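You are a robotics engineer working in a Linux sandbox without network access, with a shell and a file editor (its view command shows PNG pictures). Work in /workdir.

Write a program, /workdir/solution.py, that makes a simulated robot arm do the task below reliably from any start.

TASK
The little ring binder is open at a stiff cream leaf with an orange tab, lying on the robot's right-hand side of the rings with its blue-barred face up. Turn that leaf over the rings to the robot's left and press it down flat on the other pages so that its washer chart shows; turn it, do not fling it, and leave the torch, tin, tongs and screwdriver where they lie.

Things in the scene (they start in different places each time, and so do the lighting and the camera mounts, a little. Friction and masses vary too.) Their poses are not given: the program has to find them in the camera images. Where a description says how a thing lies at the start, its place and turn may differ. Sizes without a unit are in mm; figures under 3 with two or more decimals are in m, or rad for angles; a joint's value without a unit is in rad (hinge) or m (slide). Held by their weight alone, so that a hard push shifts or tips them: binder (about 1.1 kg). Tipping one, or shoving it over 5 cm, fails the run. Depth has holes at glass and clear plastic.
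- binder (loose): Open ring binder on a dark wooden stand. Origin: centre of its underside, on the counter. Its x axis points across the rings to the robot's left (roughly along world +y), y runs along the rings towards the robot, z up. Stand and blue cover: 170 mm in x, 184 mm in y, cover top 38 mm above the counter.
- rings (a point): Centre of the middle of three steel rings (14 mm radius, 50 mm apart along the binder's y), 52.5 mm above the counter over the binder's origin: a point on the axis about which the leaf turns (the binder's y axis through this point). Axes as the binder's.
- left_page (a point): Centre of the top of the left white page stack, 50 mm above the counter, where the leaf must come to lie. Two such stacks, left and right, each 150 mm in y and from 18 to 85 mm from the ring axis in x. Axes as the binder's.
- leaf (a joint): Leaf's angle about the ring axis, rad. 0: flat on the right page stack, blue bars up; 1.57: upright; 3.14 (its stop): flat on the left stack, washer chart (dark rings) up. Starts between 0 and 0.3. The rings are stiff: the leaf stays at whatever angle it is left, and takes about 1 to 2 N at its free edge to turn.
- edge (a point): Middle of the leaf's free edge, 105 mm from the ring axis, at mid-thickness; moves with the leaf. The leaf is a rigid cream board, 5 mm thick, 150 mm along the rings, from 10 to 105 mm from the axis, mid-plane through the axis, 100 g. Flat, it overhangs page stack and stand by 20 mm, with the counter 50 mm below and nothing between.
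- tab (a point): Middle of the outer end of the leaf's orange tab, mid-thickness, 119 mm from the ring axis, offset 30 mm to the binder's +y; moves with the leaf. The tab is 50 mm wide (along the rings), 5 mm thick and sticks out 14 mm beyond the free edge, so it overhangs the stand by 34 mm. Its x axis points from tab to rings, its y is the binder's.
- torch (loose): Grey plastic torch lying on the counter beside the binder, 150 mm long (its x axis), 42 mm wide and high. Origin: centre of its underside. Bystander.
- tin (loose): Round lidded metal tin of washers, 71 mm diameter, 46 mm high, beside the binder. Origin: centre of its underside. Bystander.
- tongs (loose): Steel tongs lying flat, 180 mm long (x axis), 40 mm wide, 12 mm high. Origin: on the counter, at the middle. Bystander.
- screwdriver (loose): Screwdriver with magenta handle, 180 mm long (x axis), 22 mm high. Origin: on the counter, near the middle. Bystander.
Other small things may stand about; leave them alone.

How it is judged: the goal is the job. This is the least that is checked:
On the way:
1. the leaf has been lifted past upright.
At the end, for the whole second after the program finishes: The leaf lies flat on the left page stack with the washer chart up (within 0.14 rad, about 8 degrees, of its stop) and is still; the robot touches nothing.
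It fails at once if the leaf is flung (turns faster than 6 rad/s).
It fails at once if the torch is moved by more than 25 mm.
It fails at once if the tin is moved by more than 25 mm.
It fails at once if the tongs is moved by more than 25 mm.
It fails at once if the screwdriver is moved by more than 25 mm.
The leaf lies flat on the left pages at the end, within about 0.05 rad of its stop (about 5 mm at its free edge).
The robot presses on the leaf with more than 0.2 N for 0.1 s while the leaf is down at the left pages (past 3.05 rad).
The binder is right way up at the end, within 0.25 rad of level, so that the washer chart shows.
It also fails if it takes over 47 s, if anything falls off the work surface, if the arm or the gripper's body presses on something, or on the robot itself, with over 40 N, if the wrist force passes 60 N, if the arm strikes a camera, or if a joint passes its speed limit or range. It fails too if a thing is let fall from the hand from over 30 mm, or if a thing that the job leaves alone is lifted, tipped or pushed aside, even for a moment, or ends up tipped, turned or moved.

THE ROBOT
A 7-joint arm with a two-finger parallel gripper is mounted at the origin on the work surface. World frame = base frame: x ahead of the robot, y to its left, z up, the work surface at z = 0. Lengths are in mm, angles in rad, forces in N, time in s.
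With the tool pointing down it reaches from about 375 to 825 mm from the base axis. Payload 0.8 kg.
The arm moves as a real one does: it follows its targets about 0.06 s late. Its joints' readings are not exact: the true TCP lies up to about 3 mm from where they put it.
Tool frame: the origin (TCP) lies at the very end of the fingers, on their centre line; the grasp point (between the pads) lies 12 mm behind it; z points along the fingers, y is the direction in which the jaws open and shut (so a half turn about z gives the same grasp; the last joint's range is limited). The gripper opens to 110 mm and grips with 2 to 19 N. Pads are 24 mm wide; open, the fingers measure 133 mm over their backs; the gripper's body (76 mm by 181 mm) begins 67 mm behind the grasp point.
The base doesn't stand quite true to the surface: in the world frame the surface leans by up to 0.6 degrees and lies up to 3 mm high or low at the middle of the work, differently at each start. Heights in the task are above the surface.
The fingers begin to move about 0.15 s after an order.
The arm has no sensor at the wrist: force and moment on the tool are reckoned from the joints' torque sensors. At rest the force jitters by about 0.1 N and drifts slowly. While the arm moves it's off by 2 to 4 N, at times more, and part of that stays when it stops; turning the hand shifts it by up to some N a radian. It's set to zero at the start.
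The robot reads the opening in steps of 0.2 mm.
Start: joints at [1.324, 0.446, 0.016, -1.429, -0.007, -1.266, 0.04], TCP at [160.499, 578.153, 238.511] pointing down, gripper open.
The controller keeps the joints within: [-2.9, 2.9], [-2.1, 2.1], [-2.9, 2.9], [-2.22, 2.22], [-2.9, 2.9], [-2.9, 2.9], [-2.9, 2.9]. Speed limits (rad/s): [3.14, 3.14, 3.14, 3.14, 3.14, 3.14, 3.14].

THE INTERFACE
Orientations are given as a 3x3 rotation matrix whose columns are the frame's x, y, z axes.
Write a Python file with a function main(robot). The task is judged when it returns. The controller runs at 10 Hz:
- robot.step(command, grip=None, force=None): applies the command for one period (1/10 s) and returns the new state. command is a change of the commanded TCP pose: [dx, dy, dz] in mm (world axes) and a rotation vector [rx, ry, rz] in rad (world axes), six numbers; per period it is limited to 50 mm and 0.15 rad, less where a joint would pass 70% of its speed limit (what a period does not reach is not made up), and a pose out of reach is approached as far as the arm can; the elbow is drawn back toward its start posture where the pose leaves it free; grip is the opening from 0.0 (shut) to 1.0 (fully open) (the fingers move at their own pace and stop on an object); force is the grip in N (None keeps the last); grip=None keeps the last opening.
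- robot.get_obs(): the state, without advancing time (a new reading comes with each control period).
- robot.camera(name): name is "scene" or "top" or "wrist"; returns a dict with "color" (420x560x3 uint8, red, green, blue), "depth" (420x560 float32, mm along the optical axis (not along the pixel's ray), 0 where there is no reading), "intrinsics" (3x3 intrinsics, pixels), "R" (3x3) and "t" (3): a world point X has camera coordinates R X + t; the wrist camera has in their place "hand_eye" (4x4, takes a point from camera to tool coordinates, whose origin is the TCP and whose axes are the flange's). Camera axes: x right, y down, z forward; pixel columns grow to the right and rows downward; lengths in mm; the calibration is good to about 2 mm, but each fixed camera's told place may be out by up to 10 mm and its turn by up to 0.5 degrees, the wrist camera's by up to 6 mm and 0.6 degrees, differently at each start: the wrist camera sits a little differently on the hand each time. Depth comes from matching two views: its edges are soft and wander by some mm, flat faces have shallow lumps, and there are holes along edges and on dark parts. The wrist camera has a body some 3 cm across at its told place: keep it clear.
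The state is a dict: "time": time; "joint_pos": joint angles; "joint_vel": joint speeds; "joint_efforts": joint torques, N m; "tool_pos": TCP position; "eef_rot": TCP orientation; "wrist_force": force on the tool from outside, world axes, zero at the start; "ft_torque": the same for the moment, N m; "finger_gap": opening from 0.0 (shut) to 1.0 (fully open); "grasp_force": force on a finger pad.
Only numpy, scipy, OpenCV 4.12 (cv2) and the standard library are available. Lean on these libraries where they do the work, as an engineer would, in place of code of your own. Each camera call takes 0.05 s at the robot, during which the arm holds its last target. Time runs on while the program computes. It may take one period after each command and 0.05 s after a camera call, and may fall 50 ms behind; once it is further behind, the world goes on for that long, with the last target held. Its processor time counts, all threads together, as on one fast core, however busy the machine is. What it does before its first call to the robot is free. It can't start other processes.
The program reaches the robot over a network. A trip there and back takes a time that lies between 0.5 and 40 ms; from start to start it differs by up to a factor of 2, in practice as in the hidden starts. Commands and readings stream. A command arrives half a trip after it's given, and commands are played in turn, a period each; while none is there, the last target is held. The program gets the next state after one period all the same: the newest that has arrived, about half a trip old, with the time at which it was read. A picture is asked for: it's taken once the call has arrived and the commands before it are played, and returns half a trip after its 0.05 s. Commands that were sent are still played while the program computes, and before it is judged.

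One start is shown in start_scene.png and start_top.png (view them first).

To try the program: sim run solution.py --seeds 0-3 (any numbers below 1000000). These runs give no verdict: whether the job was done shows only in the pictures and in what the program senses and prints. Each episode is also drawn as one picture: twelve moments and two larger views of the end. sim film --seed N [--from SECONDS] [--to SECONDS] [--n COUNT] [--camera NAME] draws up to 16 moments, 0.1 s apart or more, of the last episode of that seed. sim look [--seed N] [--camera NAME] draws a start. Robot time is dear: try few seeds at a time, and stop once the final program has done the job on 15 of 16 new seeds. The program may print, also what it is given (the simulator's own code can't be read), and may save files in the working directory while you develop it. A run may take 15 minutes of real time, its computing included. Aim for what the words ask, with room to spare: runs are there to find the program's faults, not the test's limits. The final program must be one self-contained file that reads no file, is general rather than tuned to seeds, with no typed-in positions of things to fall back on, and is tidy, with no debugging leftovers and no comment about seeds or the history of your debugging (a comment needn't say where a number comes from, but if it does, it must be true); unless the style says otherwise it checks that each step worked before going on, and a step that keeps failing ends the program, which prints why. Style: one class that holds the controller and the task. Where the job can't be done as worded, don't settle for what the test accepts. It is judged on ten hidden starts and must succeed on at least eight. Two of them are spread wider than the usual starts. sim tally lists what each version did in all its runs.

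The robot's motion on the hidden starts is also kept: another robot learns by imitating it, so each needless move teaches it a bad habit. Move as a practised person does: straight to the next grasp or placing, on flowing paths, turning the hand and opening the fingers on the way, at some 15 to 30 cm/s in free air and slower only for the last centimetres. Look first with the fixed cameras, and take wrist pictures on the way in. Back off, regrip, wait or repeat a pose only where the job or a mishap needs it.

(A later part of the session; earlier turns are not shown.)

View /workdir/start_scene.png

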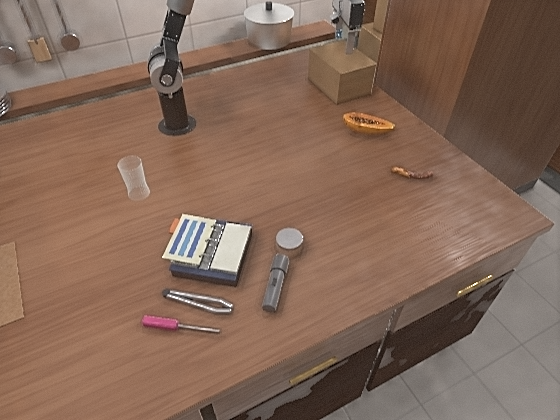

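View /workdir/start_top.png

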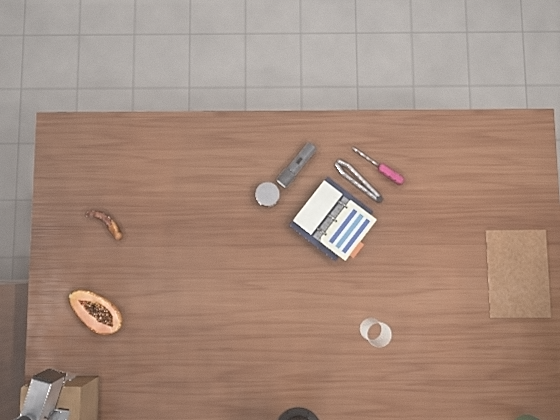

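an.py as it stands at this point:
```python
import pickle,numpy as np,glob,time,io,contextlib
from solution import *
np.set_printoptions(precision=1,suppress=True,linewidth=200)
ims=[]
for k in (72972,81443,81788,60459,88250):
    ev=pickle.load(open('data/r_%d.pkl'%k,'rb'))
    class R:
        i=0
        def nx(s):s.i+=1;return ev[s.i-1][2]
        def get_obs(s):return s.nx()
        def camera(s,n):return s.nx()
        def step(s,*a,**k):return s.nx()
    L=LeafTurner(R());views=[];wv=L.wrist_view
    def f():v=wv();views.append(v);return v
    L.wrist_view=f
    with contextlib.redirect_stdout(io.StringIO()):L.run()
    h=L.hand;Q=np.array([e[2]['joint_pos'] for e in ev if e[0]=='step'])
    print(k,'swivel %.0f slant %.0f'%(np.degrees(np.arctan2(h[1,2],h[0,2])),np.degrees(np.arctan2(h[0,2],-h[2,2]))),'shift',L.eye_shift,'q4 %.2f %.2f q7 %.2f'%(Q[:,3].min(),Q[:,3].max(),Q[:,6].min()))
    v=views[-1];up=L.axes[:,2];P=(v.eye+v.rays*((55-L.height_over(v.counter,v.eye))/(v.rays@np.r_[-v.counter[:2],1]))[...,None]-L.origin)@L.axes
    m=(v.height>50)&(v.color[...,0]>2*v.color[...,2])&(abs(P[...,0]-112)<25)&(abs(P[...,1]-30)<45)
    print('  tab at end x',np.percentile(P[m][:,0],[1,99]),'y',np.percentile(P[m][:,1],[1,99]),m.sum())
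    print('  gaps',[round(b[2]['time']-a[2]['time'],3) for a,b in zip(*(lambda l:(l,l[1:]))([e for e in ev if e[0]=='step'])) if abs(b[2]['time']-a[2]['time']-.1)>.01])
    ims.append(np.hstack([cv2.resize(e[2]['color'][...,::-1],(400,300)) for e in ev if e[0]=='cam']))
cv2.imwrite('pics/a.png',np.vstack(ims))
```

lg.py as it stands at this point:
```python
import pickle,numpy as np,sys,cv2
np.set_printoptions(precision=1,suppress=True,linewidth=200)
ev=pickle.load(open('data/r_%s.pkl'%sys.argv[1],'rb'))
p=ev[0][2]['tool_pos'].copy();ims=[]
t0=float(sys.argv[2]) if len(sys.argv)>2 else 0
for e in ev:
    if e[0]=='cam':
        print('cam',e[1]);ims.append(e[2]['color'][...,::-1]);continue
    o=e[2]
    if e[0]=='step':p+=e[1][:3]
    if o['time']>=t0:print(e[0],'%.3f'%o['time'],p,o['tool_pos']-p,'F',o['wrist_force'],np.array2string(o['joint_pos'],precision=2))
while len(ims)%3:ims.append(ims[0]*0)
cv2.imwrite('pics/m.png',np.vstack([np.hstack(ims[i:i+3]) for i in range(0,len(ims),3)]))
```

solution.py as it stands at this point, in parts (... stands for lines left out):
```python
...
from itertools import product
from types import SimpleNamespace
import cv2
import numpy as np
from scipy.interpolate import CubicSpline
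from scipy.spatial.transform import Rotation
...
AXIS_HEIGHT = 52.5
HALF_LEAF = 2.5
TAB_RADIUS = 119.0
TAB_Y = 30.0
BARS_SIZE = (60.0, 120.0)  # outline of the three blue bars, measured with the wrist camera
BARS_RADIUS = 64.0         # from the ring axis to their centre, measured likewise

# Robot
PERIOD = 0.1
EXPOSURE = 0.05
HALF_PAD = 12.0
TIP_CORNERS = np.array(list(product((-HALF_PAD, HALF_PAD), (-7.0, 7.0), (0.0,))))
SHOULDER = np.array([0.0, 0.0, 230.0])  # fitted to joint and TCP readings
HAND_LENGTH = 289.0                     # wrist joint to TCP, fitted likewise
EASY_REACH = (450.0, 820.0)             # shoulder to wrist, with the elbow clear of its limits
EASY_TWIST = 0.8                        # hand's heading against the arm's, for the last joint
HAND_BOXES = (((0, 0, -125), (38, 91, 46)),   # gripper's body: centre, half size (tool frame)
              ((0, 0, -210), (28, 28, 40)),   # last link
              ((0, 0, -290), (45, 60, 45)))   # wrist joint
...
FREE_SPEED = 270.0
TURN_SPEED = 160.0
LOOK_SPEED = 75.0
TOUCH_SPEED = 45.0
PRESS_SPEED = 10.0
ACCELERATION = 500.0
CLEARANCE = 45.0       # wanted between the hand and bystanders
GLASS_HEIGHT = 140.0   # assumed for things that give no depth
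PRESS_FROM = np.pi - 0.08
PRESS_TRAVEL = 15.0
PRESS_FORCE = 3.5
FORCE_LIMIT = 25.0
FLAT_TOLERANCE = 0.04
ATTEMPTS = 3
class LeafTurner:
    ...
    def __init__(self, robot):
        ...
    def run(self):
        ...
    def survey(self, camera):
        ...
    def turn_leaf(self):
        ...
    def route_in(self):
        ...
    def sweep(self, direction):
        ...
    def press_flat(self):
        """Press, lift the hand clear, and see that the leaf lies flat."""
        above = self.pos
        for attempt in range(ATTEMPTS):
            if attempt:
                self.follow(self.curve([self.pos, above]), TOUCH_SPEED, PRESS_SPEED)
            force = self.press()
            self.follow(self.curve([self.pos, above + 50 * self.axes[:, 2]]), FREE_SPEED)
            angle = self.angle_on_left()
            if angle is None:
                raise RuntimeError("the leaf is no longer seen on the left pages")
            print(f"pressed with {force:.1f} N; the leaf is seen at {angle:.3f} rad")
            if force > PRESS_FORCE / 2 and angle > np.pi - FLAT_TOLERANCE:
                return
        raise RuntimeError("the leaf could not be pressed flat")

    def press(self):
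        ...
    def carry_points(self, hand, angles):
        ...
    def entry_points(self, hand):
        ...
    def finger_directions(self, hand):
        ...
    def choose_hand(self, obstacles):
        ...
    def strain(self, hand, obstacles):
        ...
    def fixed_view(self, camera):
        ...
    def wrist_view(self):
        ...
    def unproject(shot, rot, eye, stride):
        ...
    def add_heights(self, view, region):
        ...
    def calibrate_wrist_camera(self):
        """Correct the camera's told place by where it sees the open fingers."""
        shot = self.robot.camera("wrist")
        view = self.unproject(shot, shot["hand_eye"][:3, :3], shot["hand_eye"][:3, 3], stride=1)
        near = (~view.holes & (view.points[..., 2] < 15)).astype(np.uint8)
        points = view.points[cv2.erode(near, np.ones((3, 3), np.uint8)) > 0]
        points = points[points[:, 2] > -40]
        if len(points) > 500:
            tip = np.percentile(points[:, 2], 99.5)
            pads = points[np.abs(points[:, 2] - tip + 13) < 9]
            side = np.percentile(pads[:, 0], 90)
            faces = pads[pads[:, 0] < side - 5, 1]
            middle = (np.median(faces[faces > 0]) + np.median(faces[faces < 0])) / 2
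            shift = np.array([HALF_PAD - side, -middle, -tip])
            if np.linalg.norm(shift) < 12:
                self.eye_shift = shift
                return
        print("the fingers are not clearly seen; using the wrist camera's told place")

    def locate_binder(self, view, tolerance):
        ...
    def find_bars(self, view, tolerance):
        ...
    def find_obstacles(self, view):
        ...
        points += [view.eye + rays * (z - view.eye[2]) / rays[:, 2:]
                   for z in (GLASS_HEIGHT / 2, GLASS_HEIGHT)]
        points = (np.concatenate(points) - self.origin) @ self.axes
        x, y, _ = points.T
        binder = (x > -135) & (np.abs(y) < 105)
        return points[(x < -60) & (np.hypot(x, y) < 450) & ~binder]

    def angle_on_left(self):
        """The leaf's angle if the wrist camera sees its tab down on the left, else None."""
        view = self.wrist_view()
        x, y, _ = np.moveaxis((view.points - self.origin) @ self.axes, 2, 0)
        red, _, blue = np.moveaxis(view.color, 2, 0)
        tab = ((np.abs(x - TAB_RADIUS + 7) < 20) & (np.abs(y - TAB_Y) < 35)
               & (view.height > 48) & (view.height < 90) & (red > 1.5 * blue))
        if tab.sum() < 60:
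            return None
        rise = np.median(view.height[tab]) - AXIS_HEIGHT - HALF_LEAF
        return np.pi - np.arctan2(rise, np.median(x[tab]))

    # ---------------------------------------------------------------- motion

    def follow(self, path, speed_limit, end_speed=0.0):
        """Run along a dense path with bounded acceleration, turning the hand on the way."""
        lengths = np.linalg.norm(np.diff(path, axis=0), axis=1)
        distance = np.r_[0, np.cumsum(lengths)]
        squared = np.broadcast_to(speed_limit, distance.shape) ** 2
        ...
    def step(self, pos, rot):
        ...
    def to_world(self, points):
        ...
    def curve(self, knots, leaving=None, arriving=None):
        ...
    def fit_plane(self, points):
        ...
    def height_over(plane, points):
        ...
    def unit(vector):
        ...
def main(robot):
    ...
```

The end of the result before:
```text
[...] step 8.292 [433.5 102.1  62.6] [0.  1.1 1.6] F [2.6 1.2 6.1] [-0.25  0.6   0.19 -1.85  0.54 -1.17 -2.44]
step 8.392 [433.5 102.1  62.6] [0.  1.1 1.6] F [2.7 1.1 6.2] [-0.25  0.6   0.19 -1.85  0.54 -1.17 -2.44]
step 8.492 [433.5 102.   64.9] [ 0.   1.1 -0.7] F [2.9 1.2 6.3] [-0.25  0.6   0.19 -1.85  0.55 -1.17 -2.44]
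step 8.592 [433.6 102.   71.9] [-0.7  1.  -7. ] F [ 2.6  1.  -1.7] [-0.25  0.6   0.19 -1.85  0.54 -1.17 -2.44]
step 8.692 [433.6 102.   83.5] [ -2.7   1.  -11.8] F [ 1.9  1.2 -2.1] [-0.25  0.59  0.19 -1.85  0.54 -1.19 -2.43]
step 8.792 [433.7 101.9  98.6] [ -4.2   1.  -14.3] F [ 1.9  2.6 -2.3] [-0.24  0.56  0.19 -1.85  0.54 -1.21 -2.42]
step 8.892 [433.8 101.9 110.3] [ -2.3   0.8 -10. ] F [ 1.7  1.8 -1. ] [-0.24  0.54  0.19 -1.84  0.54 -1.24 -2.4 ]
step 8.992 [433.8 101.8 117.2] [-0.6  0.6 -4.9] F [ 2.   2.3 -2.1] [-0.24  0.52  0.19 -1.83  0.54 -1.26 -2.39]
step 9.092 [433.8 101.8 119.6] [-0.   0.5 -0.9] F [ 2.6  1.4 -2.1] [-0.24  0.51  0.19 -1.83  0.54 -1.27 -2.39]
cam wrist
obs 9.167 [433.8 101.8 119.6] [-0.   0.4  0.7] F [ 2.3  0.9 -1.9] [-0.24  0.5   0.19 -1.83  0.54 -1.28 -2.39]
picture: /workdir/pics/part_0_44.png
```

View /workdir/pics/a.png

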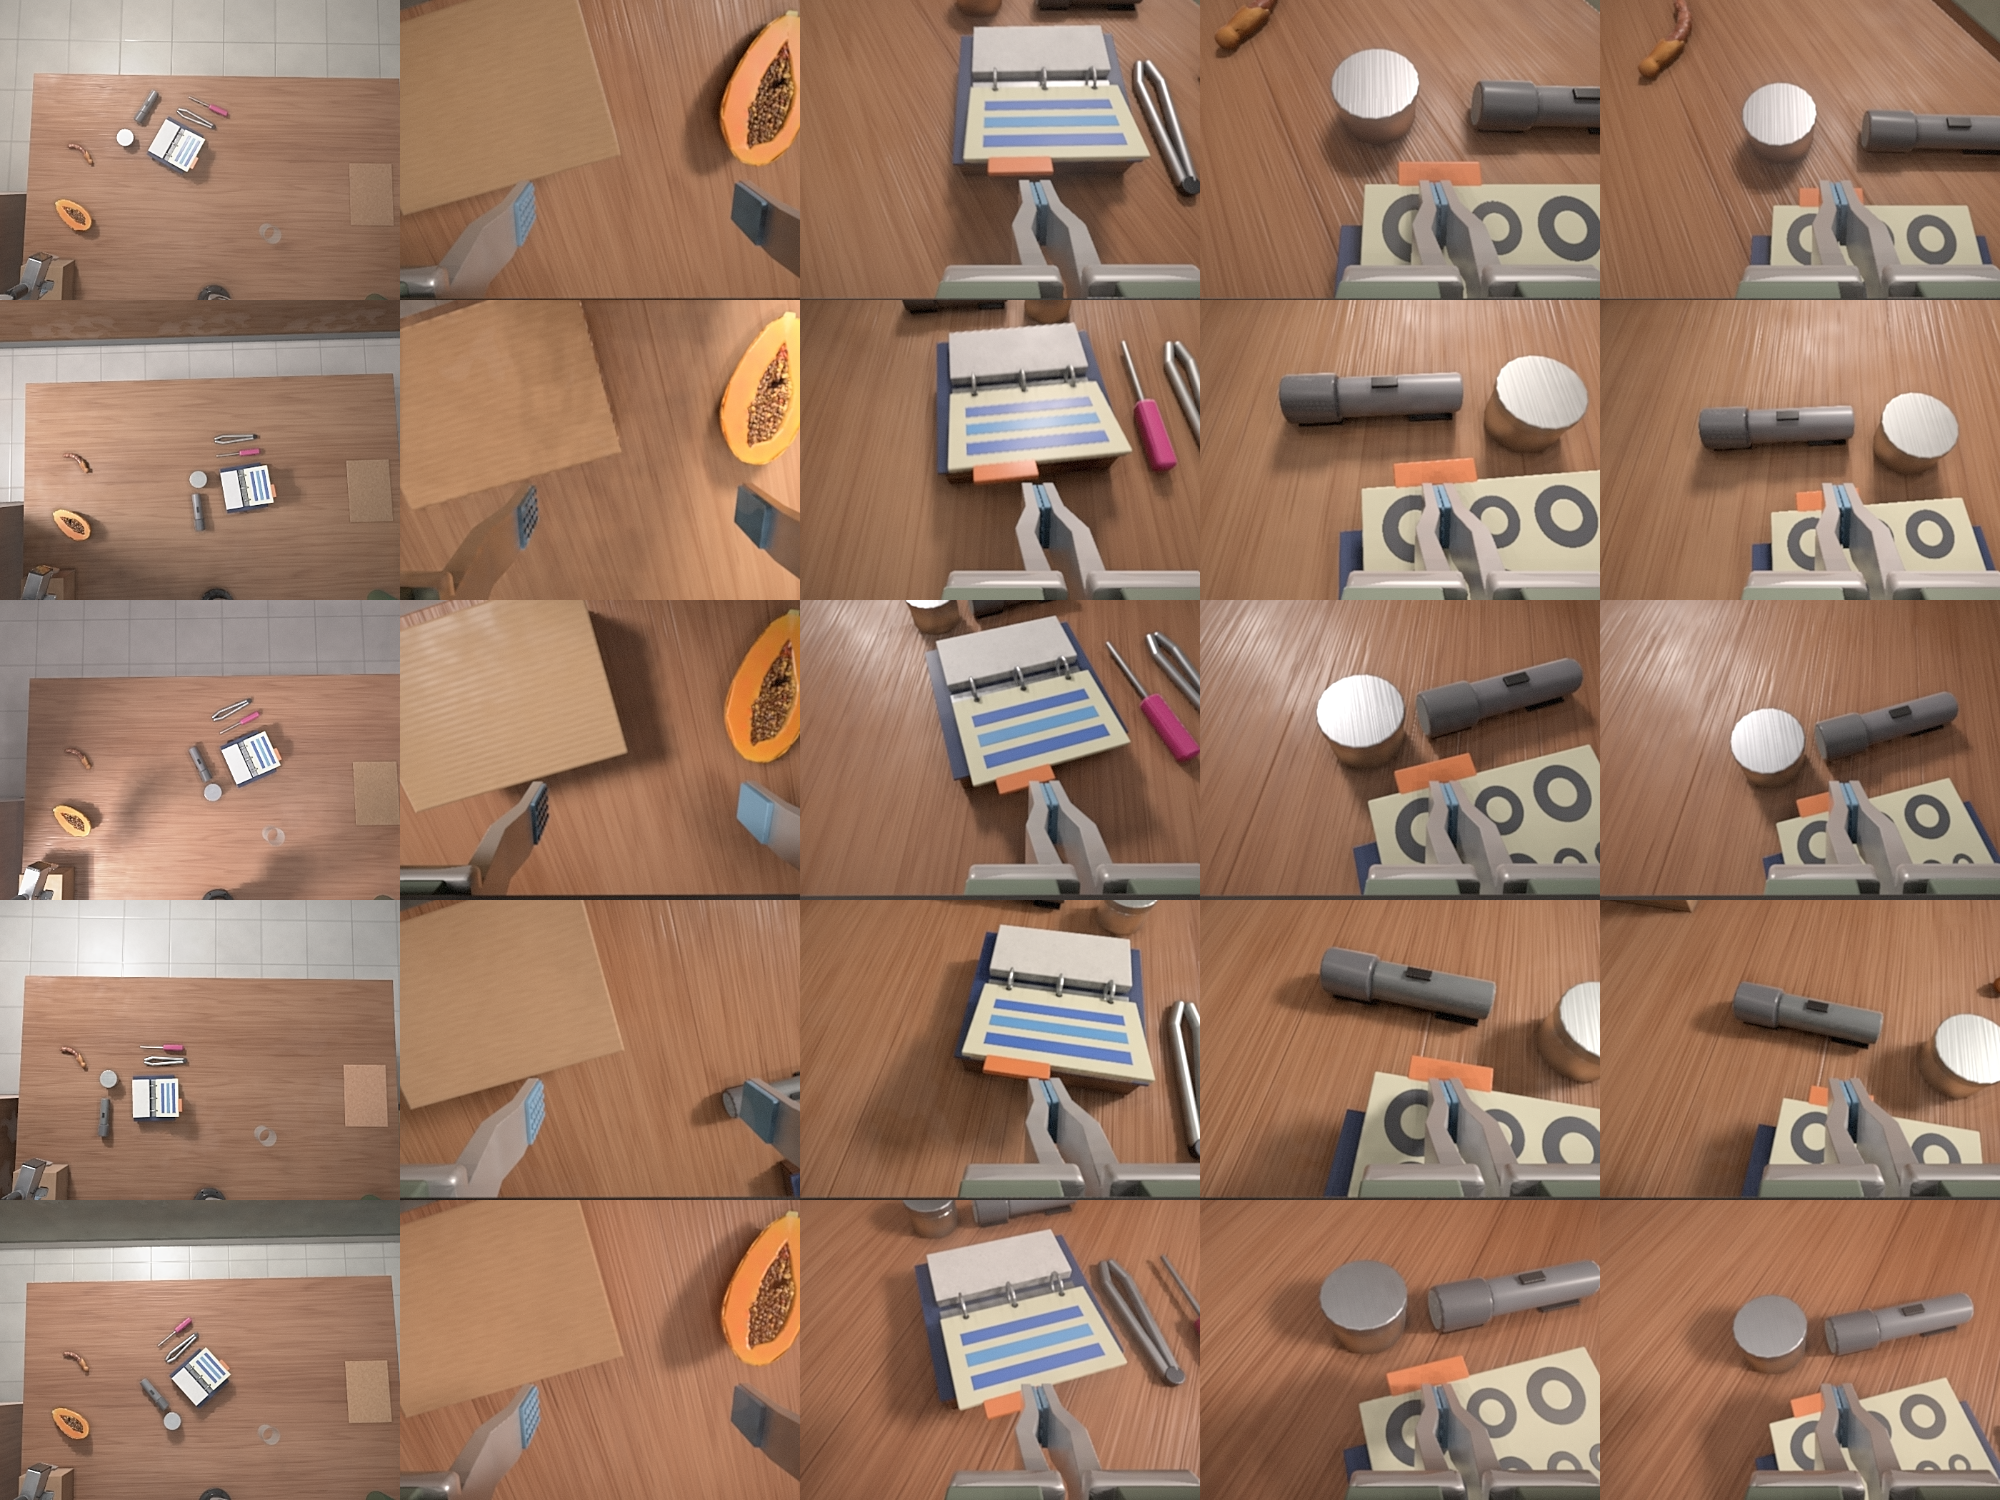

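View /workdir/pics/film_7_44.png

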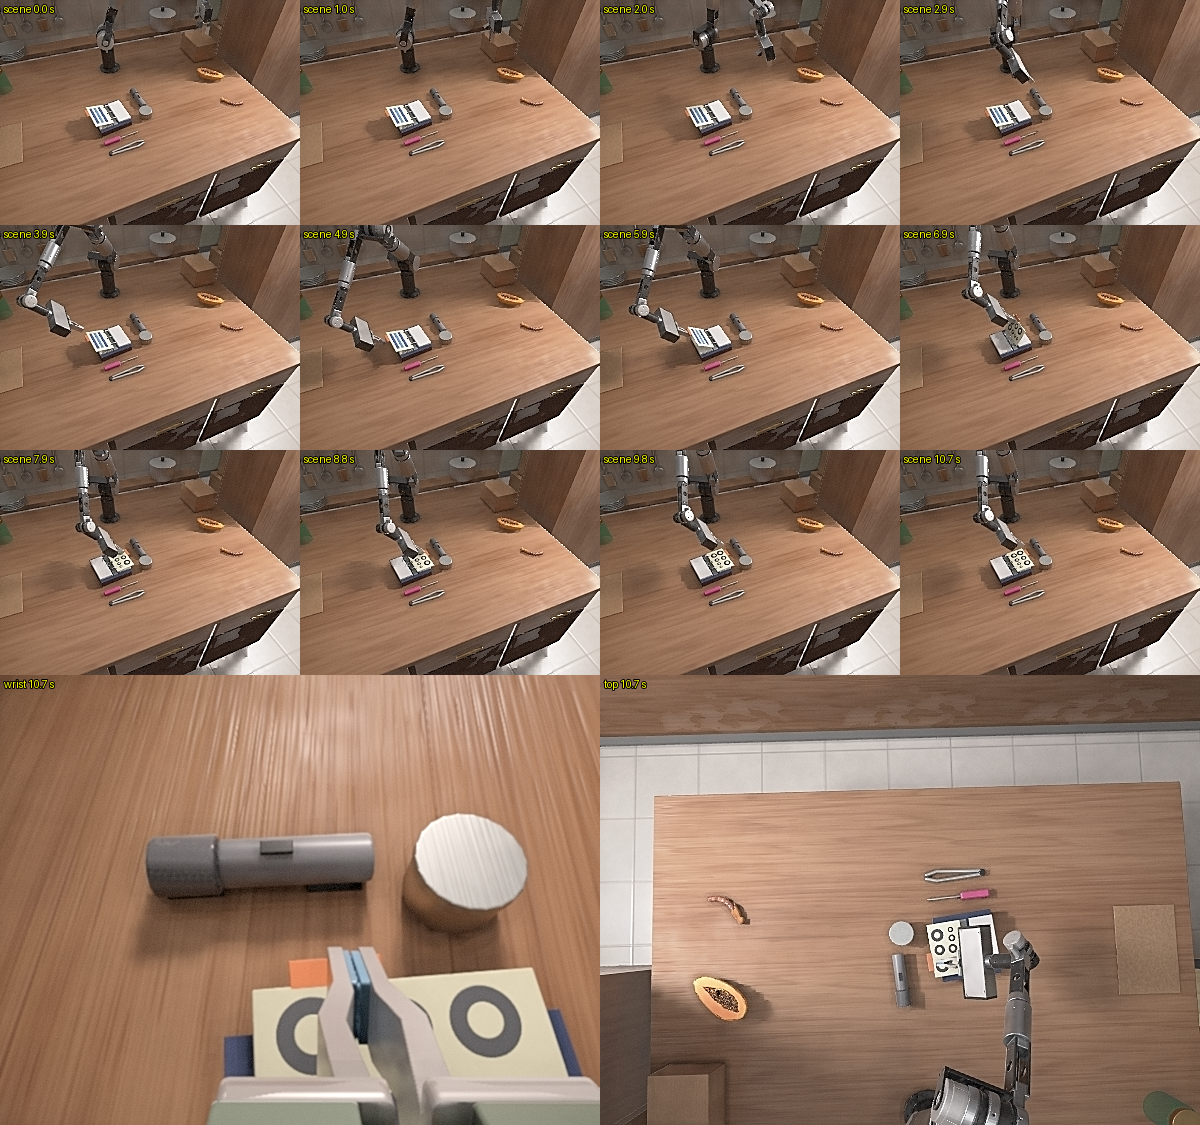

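```bash
cd /workdir; cat >> an.py <<'E'
E
python3 - <<'E'
s=open('/workdir/an.py').read()
s=s.replace("    ims.append(","""    ci=[i for i,e in enumerate(ev) if e[0]=='cam'];O=[e[2] for e in ev[ci[3]+1:ci[4]]];o=max(O,key=lambda o:o['wrist_force'][2])
    C=o['tool_pos']+TIP_CORNERS@o['eef_rot'].T
    print('  tip over leaf at press: by sighting %.1f, by close picture %.1f'%(((C-L.origin)@up).min()-2.5,L.height_over(views[1].counter,C).min()-55))
    ims.append(""")
open('/workdir/an.py','w').write(s)
E
python3 an.py | grep -v gaps
```

View /workdir/pics/part_0_44.png

```text
72972 swivel -0 slant 40 shift [-0.7  5.8  6.3] q4 -2.03 -1.43 q7 -2.18
  tab at end x [104.9 116.3] y [ 4.  50.6] 131
  tip over leaf at press: by sighting 1.1, by close picture 0.3
81443 swivel -5 slant 40 shift [0.8 4.2 6.8] q4 -1.93 -1.34 q7 -2.56
  tab at end x [104.9 118.1] y [32.6 51.2] 205
  tip over leaf at press: by sighting 2.3, by close picture 1.3
81788 swivel -15 slant 40 shift [ 1.8 -0.3  1.5] q4 -1.87 -0.81 q7 -2.34
  tab at end x [103.8 117.2] y [26.5 50.6] 245
  tip over leaf at press: by sighting -1.1, by close picture 0.9
60459 swivel 10 slant 40 shift [-1.9  1.   7.3] q4 -2.00 -1.43 q7 -2.54
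  tab at end x [103.1 116.3] y [38.1 51.6] 142
  tip over leaf at press: by sighting -0.6, by close picture 0.5
88250 swivel -15 slant 40 shift [2.3 4.6 4. ] q4 -1.86 -1.19 q7 -2.47
  tab at end x [103.8 117.7] y [28.1 50.4] 242
  tip over leaf at press: by sighting 1.1, by close picture 1.0
```

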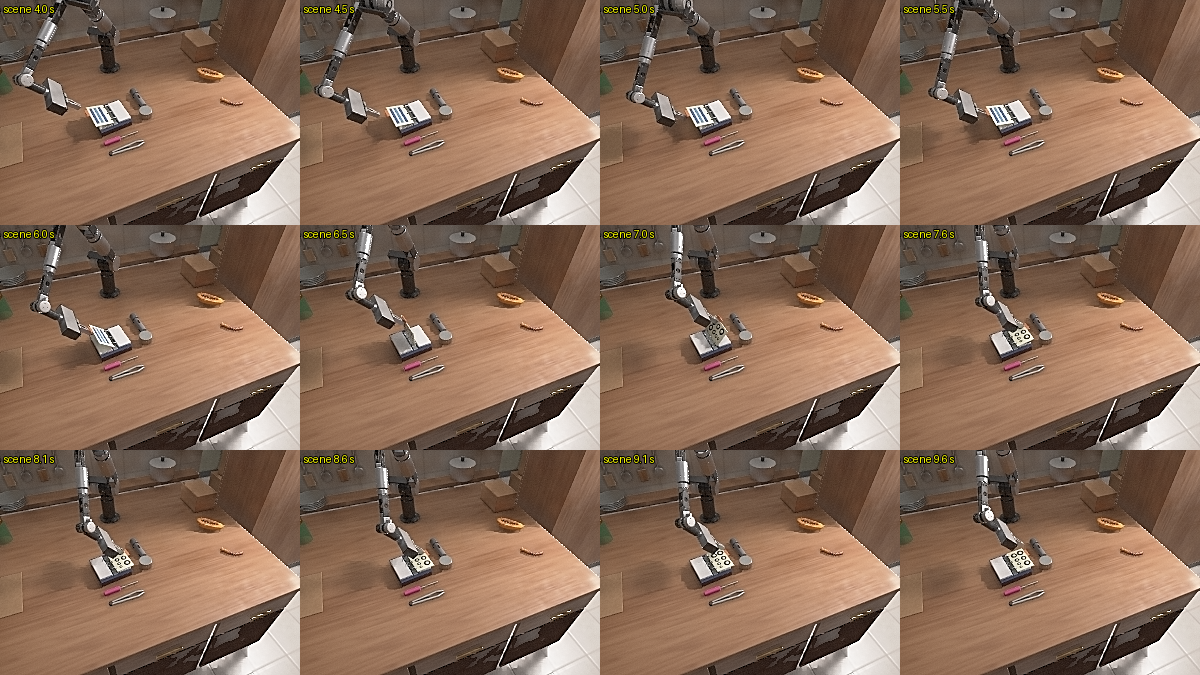

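```bash
cd /workdir; python3 - <<'E'
s=open('solution.py').read()
a=s.index('    def angle_on_left');b=s.index('    # ---------------------------------------------------------------- motion')
s=s[:a]+'''    def angle_on_left(self):
        """The leaf's angle if the wrist camera sees it overhang the left pages, else None."""
        view = self.wrist_view()
        x, y, _ = np.moveaxis((view.points - self.origin) @ self.axes, 2, 0)
        overhang = ((x > 92) & (x < TAB_RADIUS) & (np.abs(y) < 70)
                    & (view.height > AXIS_HEIGHT - 1) & (view.height < 90))
        if overhang.sum() < 150:
            return None
        rise = np.median(view.height[overhang]) - AXIS_HEIGHT - HALF_LEAF
        return np.pi - np.arctan2(rise, np.median(x[overhang]))

'''+s[b:]
s=s.replace("""            self.follow(self.curve([self.pos, above + 50 * self.axes[:, 2]]), FREE_SPEED)
""","""            self.follow(self.curve([self.pos, clear], leaving=self.axes[:, 2]), FREE_SPEED)
""").replace("""        above = self.pos
""","""        above = self.pos
        clear = above - 55 * self.axes @ self.hand[:, 2]
""").replace("-middle, -tip])","-middle, -tip - TIP_UNSEEN])").replace("""TIP_CORNERS =""","""TIP_UNSEEN = 1.5                        # length of fingertip lost at the depth picture's edges
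TIP_CORNERS =""",1)
open('solution.py','w').write(s)
def forced(sl,sw):return s+f'''
LeafTurner.choose_hand=lambda self,o:Rotation.from_euler("xyz",[np.pi,-np.arctan(np.tan(np.radians({sl}))/np.cos(np.radians({sw}))),np.radians({sw})]).as_matrix()
'''+open('wrap.txt').read()
open('devA.py','w').write(forced(25,-50));open('devB.py','w').write(forced(35,45))
open('devC.py','w').write(s+'''
_sw=LeafTurner.sweep
def sw(self,d):
    LeafTurner.sweep=_sw;cp=self.carry_points
    self.carry_points=lambda h,a:cp(h,a)*np.interp(np.atleast_1d(a),[.6,1.3,2.5,3],[1,1.4,1.4,1])[:,None]**np.array([1,0,1])
    _sw(self,d);del self.carry_points
LeafTurner.sweep=sw
''')
E
sim run devA.py --seeds 49; sim run devB.py --seeds 40; sim run devC.py --seeds 2
```

```text
seed 49: ran (11.08 s)
  peaks (forces smoothed over 0.04 s; joint_speed as a share of its limit): {'wrist_N': 9.98, 'joint_speed': 0.35}
  printed:
    rings at [637.7  39.8  52.8], turned 0.43 rad, leaf at 0.11 rad
    rings at [633.   40.6  52.6], turned 0.45 rad, leaf at 0.12 rad
    pressed with 8.1 N; the leaf is seen at 3.141 rad
    done: the leaf lies flat on the left pages
    log 89320
seed 49 drawn, picture: /workdir/pics/film_8_49.png
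1 run
seed 40: ran (10.89 s)
  peaks (forces smoothed over 0.04 s; joint_speed as a share of its limit): {'wrist_N': 7.64, 'joint_speed': 0.47}
  printed:
    rings at [541.1  45.5  38.5], turned -0.57 rad, leaf at 0.11 rad
    rings at [551.   56.   54.3], turned -0.56 rad, leaf at 0.11 rad
    pressed with 6.8 N; the leaf is seen at 3.140 rad
    done: the leaf lies flat on the left pages
    log 79196
seed 40 drawn, picture: /workdir/pics/film_9_40.png
1 run
seed 2: ran (17.34 s)
  peaks (forces smoothed over 0.04 s; joint_speed as a share of its limit): {'wrist_N': 9.43, 'joint_speed': 0.47}
  printed:
    rings at [497.3  31.   55.3], turned -0.25 rad, leaf at 0.12 rad
    rings at [484.7  30.9  52.9], turned -0.24 rad, leaf at 0.15 rad
    the leaf did not come over with the fingers
    pressed with 9.0 N; the leaf is seen at 3.141 rad
    done: the leaf lies flat on the left pages
seed 2 drawn, picture: /workdir/pics/film_10_2.png
1 run
```

```bash
cd /workdir; sed -i 's/for k in (.*):/for k,sl,sw in ((89320,25,-50),(79196,35,45)):/; s/^    L.wrist_view=f/    L.wrist_view=f;L.choose_hand=lambda o:Rotation.from_euler("xyz",[np.pi,-np.arctan(np.tan(np.radians(sl))\/np.cos(np.radians(sw))),np.radians(sw)]).as_matrix()/' an.py; python3 an.py; python3 -c "
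import cv2,numpy as np
a=cv2.imread('pics/a.png');b=cv2.imread('pics/film_10_2.png')[:675];b=cv2.resize(b,(2000,1125));cv2.imwrite('pics/m.png',np.vstack([a,b]))"
```

View /workdir/pics/m.png

```text
89320 swivel -50 slant 25 shift [-2.5 -1.6  1.5] q4 -1.94 -1.43 q7 -1.98
  tab at end x [103.9 117.2] y [ 2.2 50.6] 451
  gaps [0.175, 0.175]
  tip over leaf at press: by sighting 0.1, by close picture 0.1
79196 swivel 45 slant 35 shift [ 0.9  4.5 -3.1] q4 -1.90 -1.43 q7 -2.57
  tab at end x [103.5 117. ] y [ 2.5 49.9] 405
  gaps [0.183, 0.183]
  tip over leaf at press: by sighting -0.5, by close picture 0.4
```

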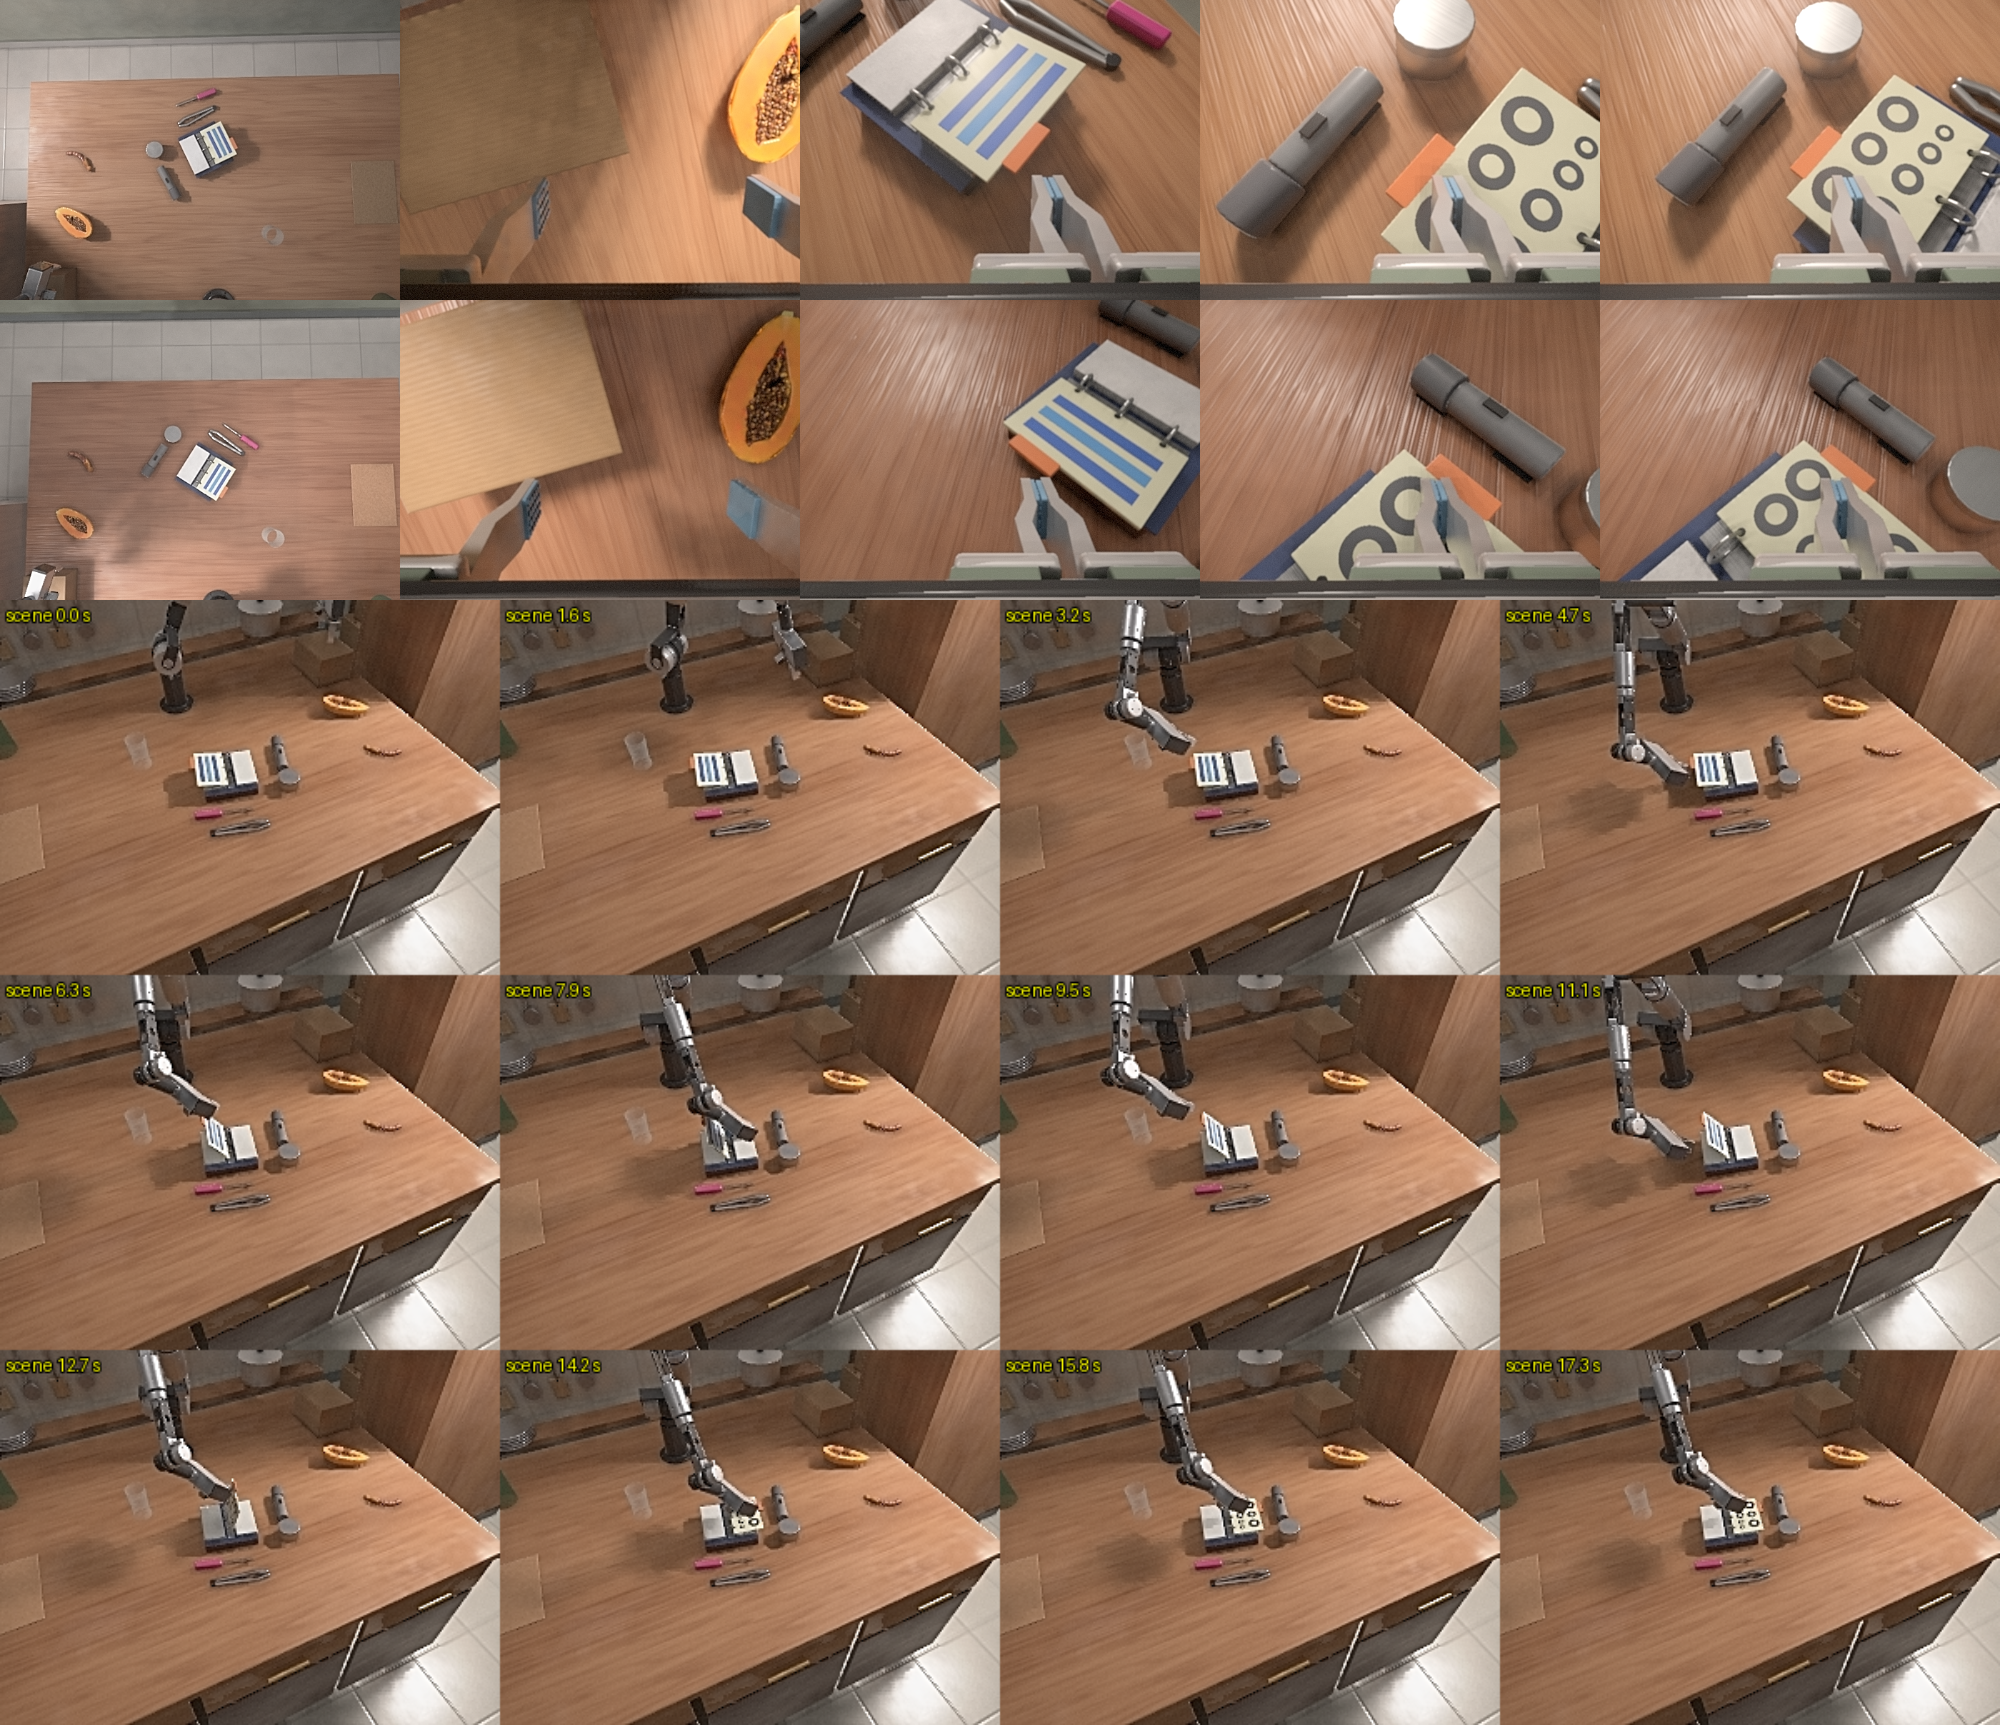

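```bash
cd /workdir; sim tally | tail -5; sim run solution.py --seeds 1000-1007
```

```text
version 3, dev.py: 5 runs, on seeds 1,12,15,22,44; peak wrist force 10 N, highest fall 0 mm, largest shift of a thing to be left alone 0 mm
version 4, devA.py: 1 runs, on seeds 49; peak wrist force 10 N, highest fall 0 mm, largest shift of a thing to be left alone 0 mm
version 5, devB.py: 1 runs, on seeds 40; peak wrist force 8 N, highest fall 0 mm, largest shift of a thing to be left alone 0 mm
version 6, devC.py: 1 runs, on seeds 2; peak wrist force 9 N, highest fall 0 mm, largest shift of a thing to be left alone 0 mm
The program as it stands hasn't run.
seed 1000: ran (10.94 s)
  peaks (forces smoothed over 0.04 s; joint_speed as a share of its limit): {'wrist_N': 10.94, 'joint_speed': 0.48}
  printed:
    rings at [532.3 129.9  53.5], turned 0.05 rad, leaf at 0.06 rad
    rings at [521.5 127.1  52.1], turned 0.07 rad, leaf at 0.05 rad
    pressed with 9.6 N; the leaf is seen at 3.143 rad
    done: the leaf lies flat on the left pages
seed 1001: ran (11.38 s)
  peaks (forces smoothed over 0.04 s; joint_speed as a share of its limit): {'wrist_N': 11.26, 'joint_speed': 0.38}
  printed:
    rings at [ 482.8 -201.1   46.8], turned 0.64 rad, leaf at 0.27 rad
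    rings at [ 480.  -193.8   50.3], turned 0.67 rad, leaf at 0.29 rad
    pressed with 11.0 N; the leaf is seen at 3.143 rad
    done: the leaf lies flat on the left pages
seed 1002: ran (11.14 s)
  peaks (forces smoothed over 0.04 s; joint_speed as a share of its limit): {'wrist_N': 11.42, 'joint_speed': 0.36}
  printed:
    rings at [ 471.8 -114.2   59.1], turned -0.50 rad, leaf at 0.24 rad
    rings at [ 462.6 -102.9   54.4], turned -0.49 rad, leaf at 0.23 rad
    pressed with 10.6 N; the leaf is seen at 3.143 rad
    done: the leaf lies flat on the left pages
seed 1003: ran (11.05 s)
  peaks (forces smoothed over 0.04 s; joint_speed as a share of its limit): {'wrist_N': 7.57, 'joint_speed': 0.41}
  printed:
    rings at [520.6 -25.2  48.2], turned 0.26 rad, leaf at 0.20 rad
    rings at [509.3 -28.1  54. ], turned 0.28 rad, leaf at 0.21 rad
    pressed with 6.9 N; the leaf is seen at 3.143 rad
    done: the leaf lies flat on the left pages
seed 1004: ran (11.67 s)
  peaks (forces smoothed over 0.04 s; joint_speed as a share of its limit): {'wrist_N': 9.49, 'joint_speed': 0.35}
  printed:
    rings at [ 476.5 -206.1   45.5], turned -0.02 rad, leaf at 0.17 rad
    rings at [ 477.9 -191.9   50.2], turned 0.00 rad, leaf at 0.15 rad
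    pressed with 9.4 N; the leaf is seen at 3.143 rad
    done: the leaf lies flat on the left pages
seed 1005: ran (10.55 s)
  peaks (forces smoothed over 0.04 s; joint_speed as a share of its limit): {'wrist_N': 9.98, 'joint_speed': 0.58}
  printed:
    rings at [403.8 207.1  49.7], turned 0.44 rad, leaf at 0.00 rad
    rings at [407.8 216.6  54.6], turned 0.47 rad, leaf at 0.01 rad
    pressed with 9.2 N; the leaf is seen at 3.143 rad
    done: the leaf lies flat on the left pages
seed 1006: ran (10.67 s)
  peaks (forces smoothed over 0.04 s; joint_speed as a share of its limit): {'wrist_N': 21.52, 'joint_speed': 0.36}
  printed:
    rings at [525.2   1.6  57.6], turned -0.69 rad, leaf at 0.22 rad
    rings at [524.2   7.1  52.3], turned -0.69 rad, leaf at 0.23 rad
    pressed with 20.1 N; the leaf is seen at 3.143 rad
    done: the leaf lies flat on the left pages
seed 1007: ran (10.57 s)
  peaks (forces smoothed over 0.04 s; joint_speed as a share of its limit): {'wrist_N': 9.38, 'joint_speed': 0.47}
  printed:
    rings at [564.9 166.9  48.9], turned 0.00 rad, leaf at 0.17 rad
    rings at [567.2 175.1  51.4], turned 0.01 rad, leaf at 0.19 rad
    pressed with 7.5 N; the leaf is seen at 3.142 rad
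    done: the leaf lies flat on the left pages
seed 1000 drawn, picture: /workdir/pics/film_18_1000.png
seed 1001 drawn, picture: /workdir/pics/film_18_1001.png
seed 1002 drawn, picture: /workdir/pics/film_18_1002.png
seed 1003 drawn, picture: /workdir/pics/film_18_1003.png
seed 1004 drawn, picture: /workdir/pics/film_18_1004.png
seed 1005 drawn, picture: /workdir/pics/film_18_1005.png
seed 1006 drawn, picture: /workdir/pics/film_18_1006.png
seed 1007 drawn, picture: /workdir/pics/film_18_1007.png
8 run
```

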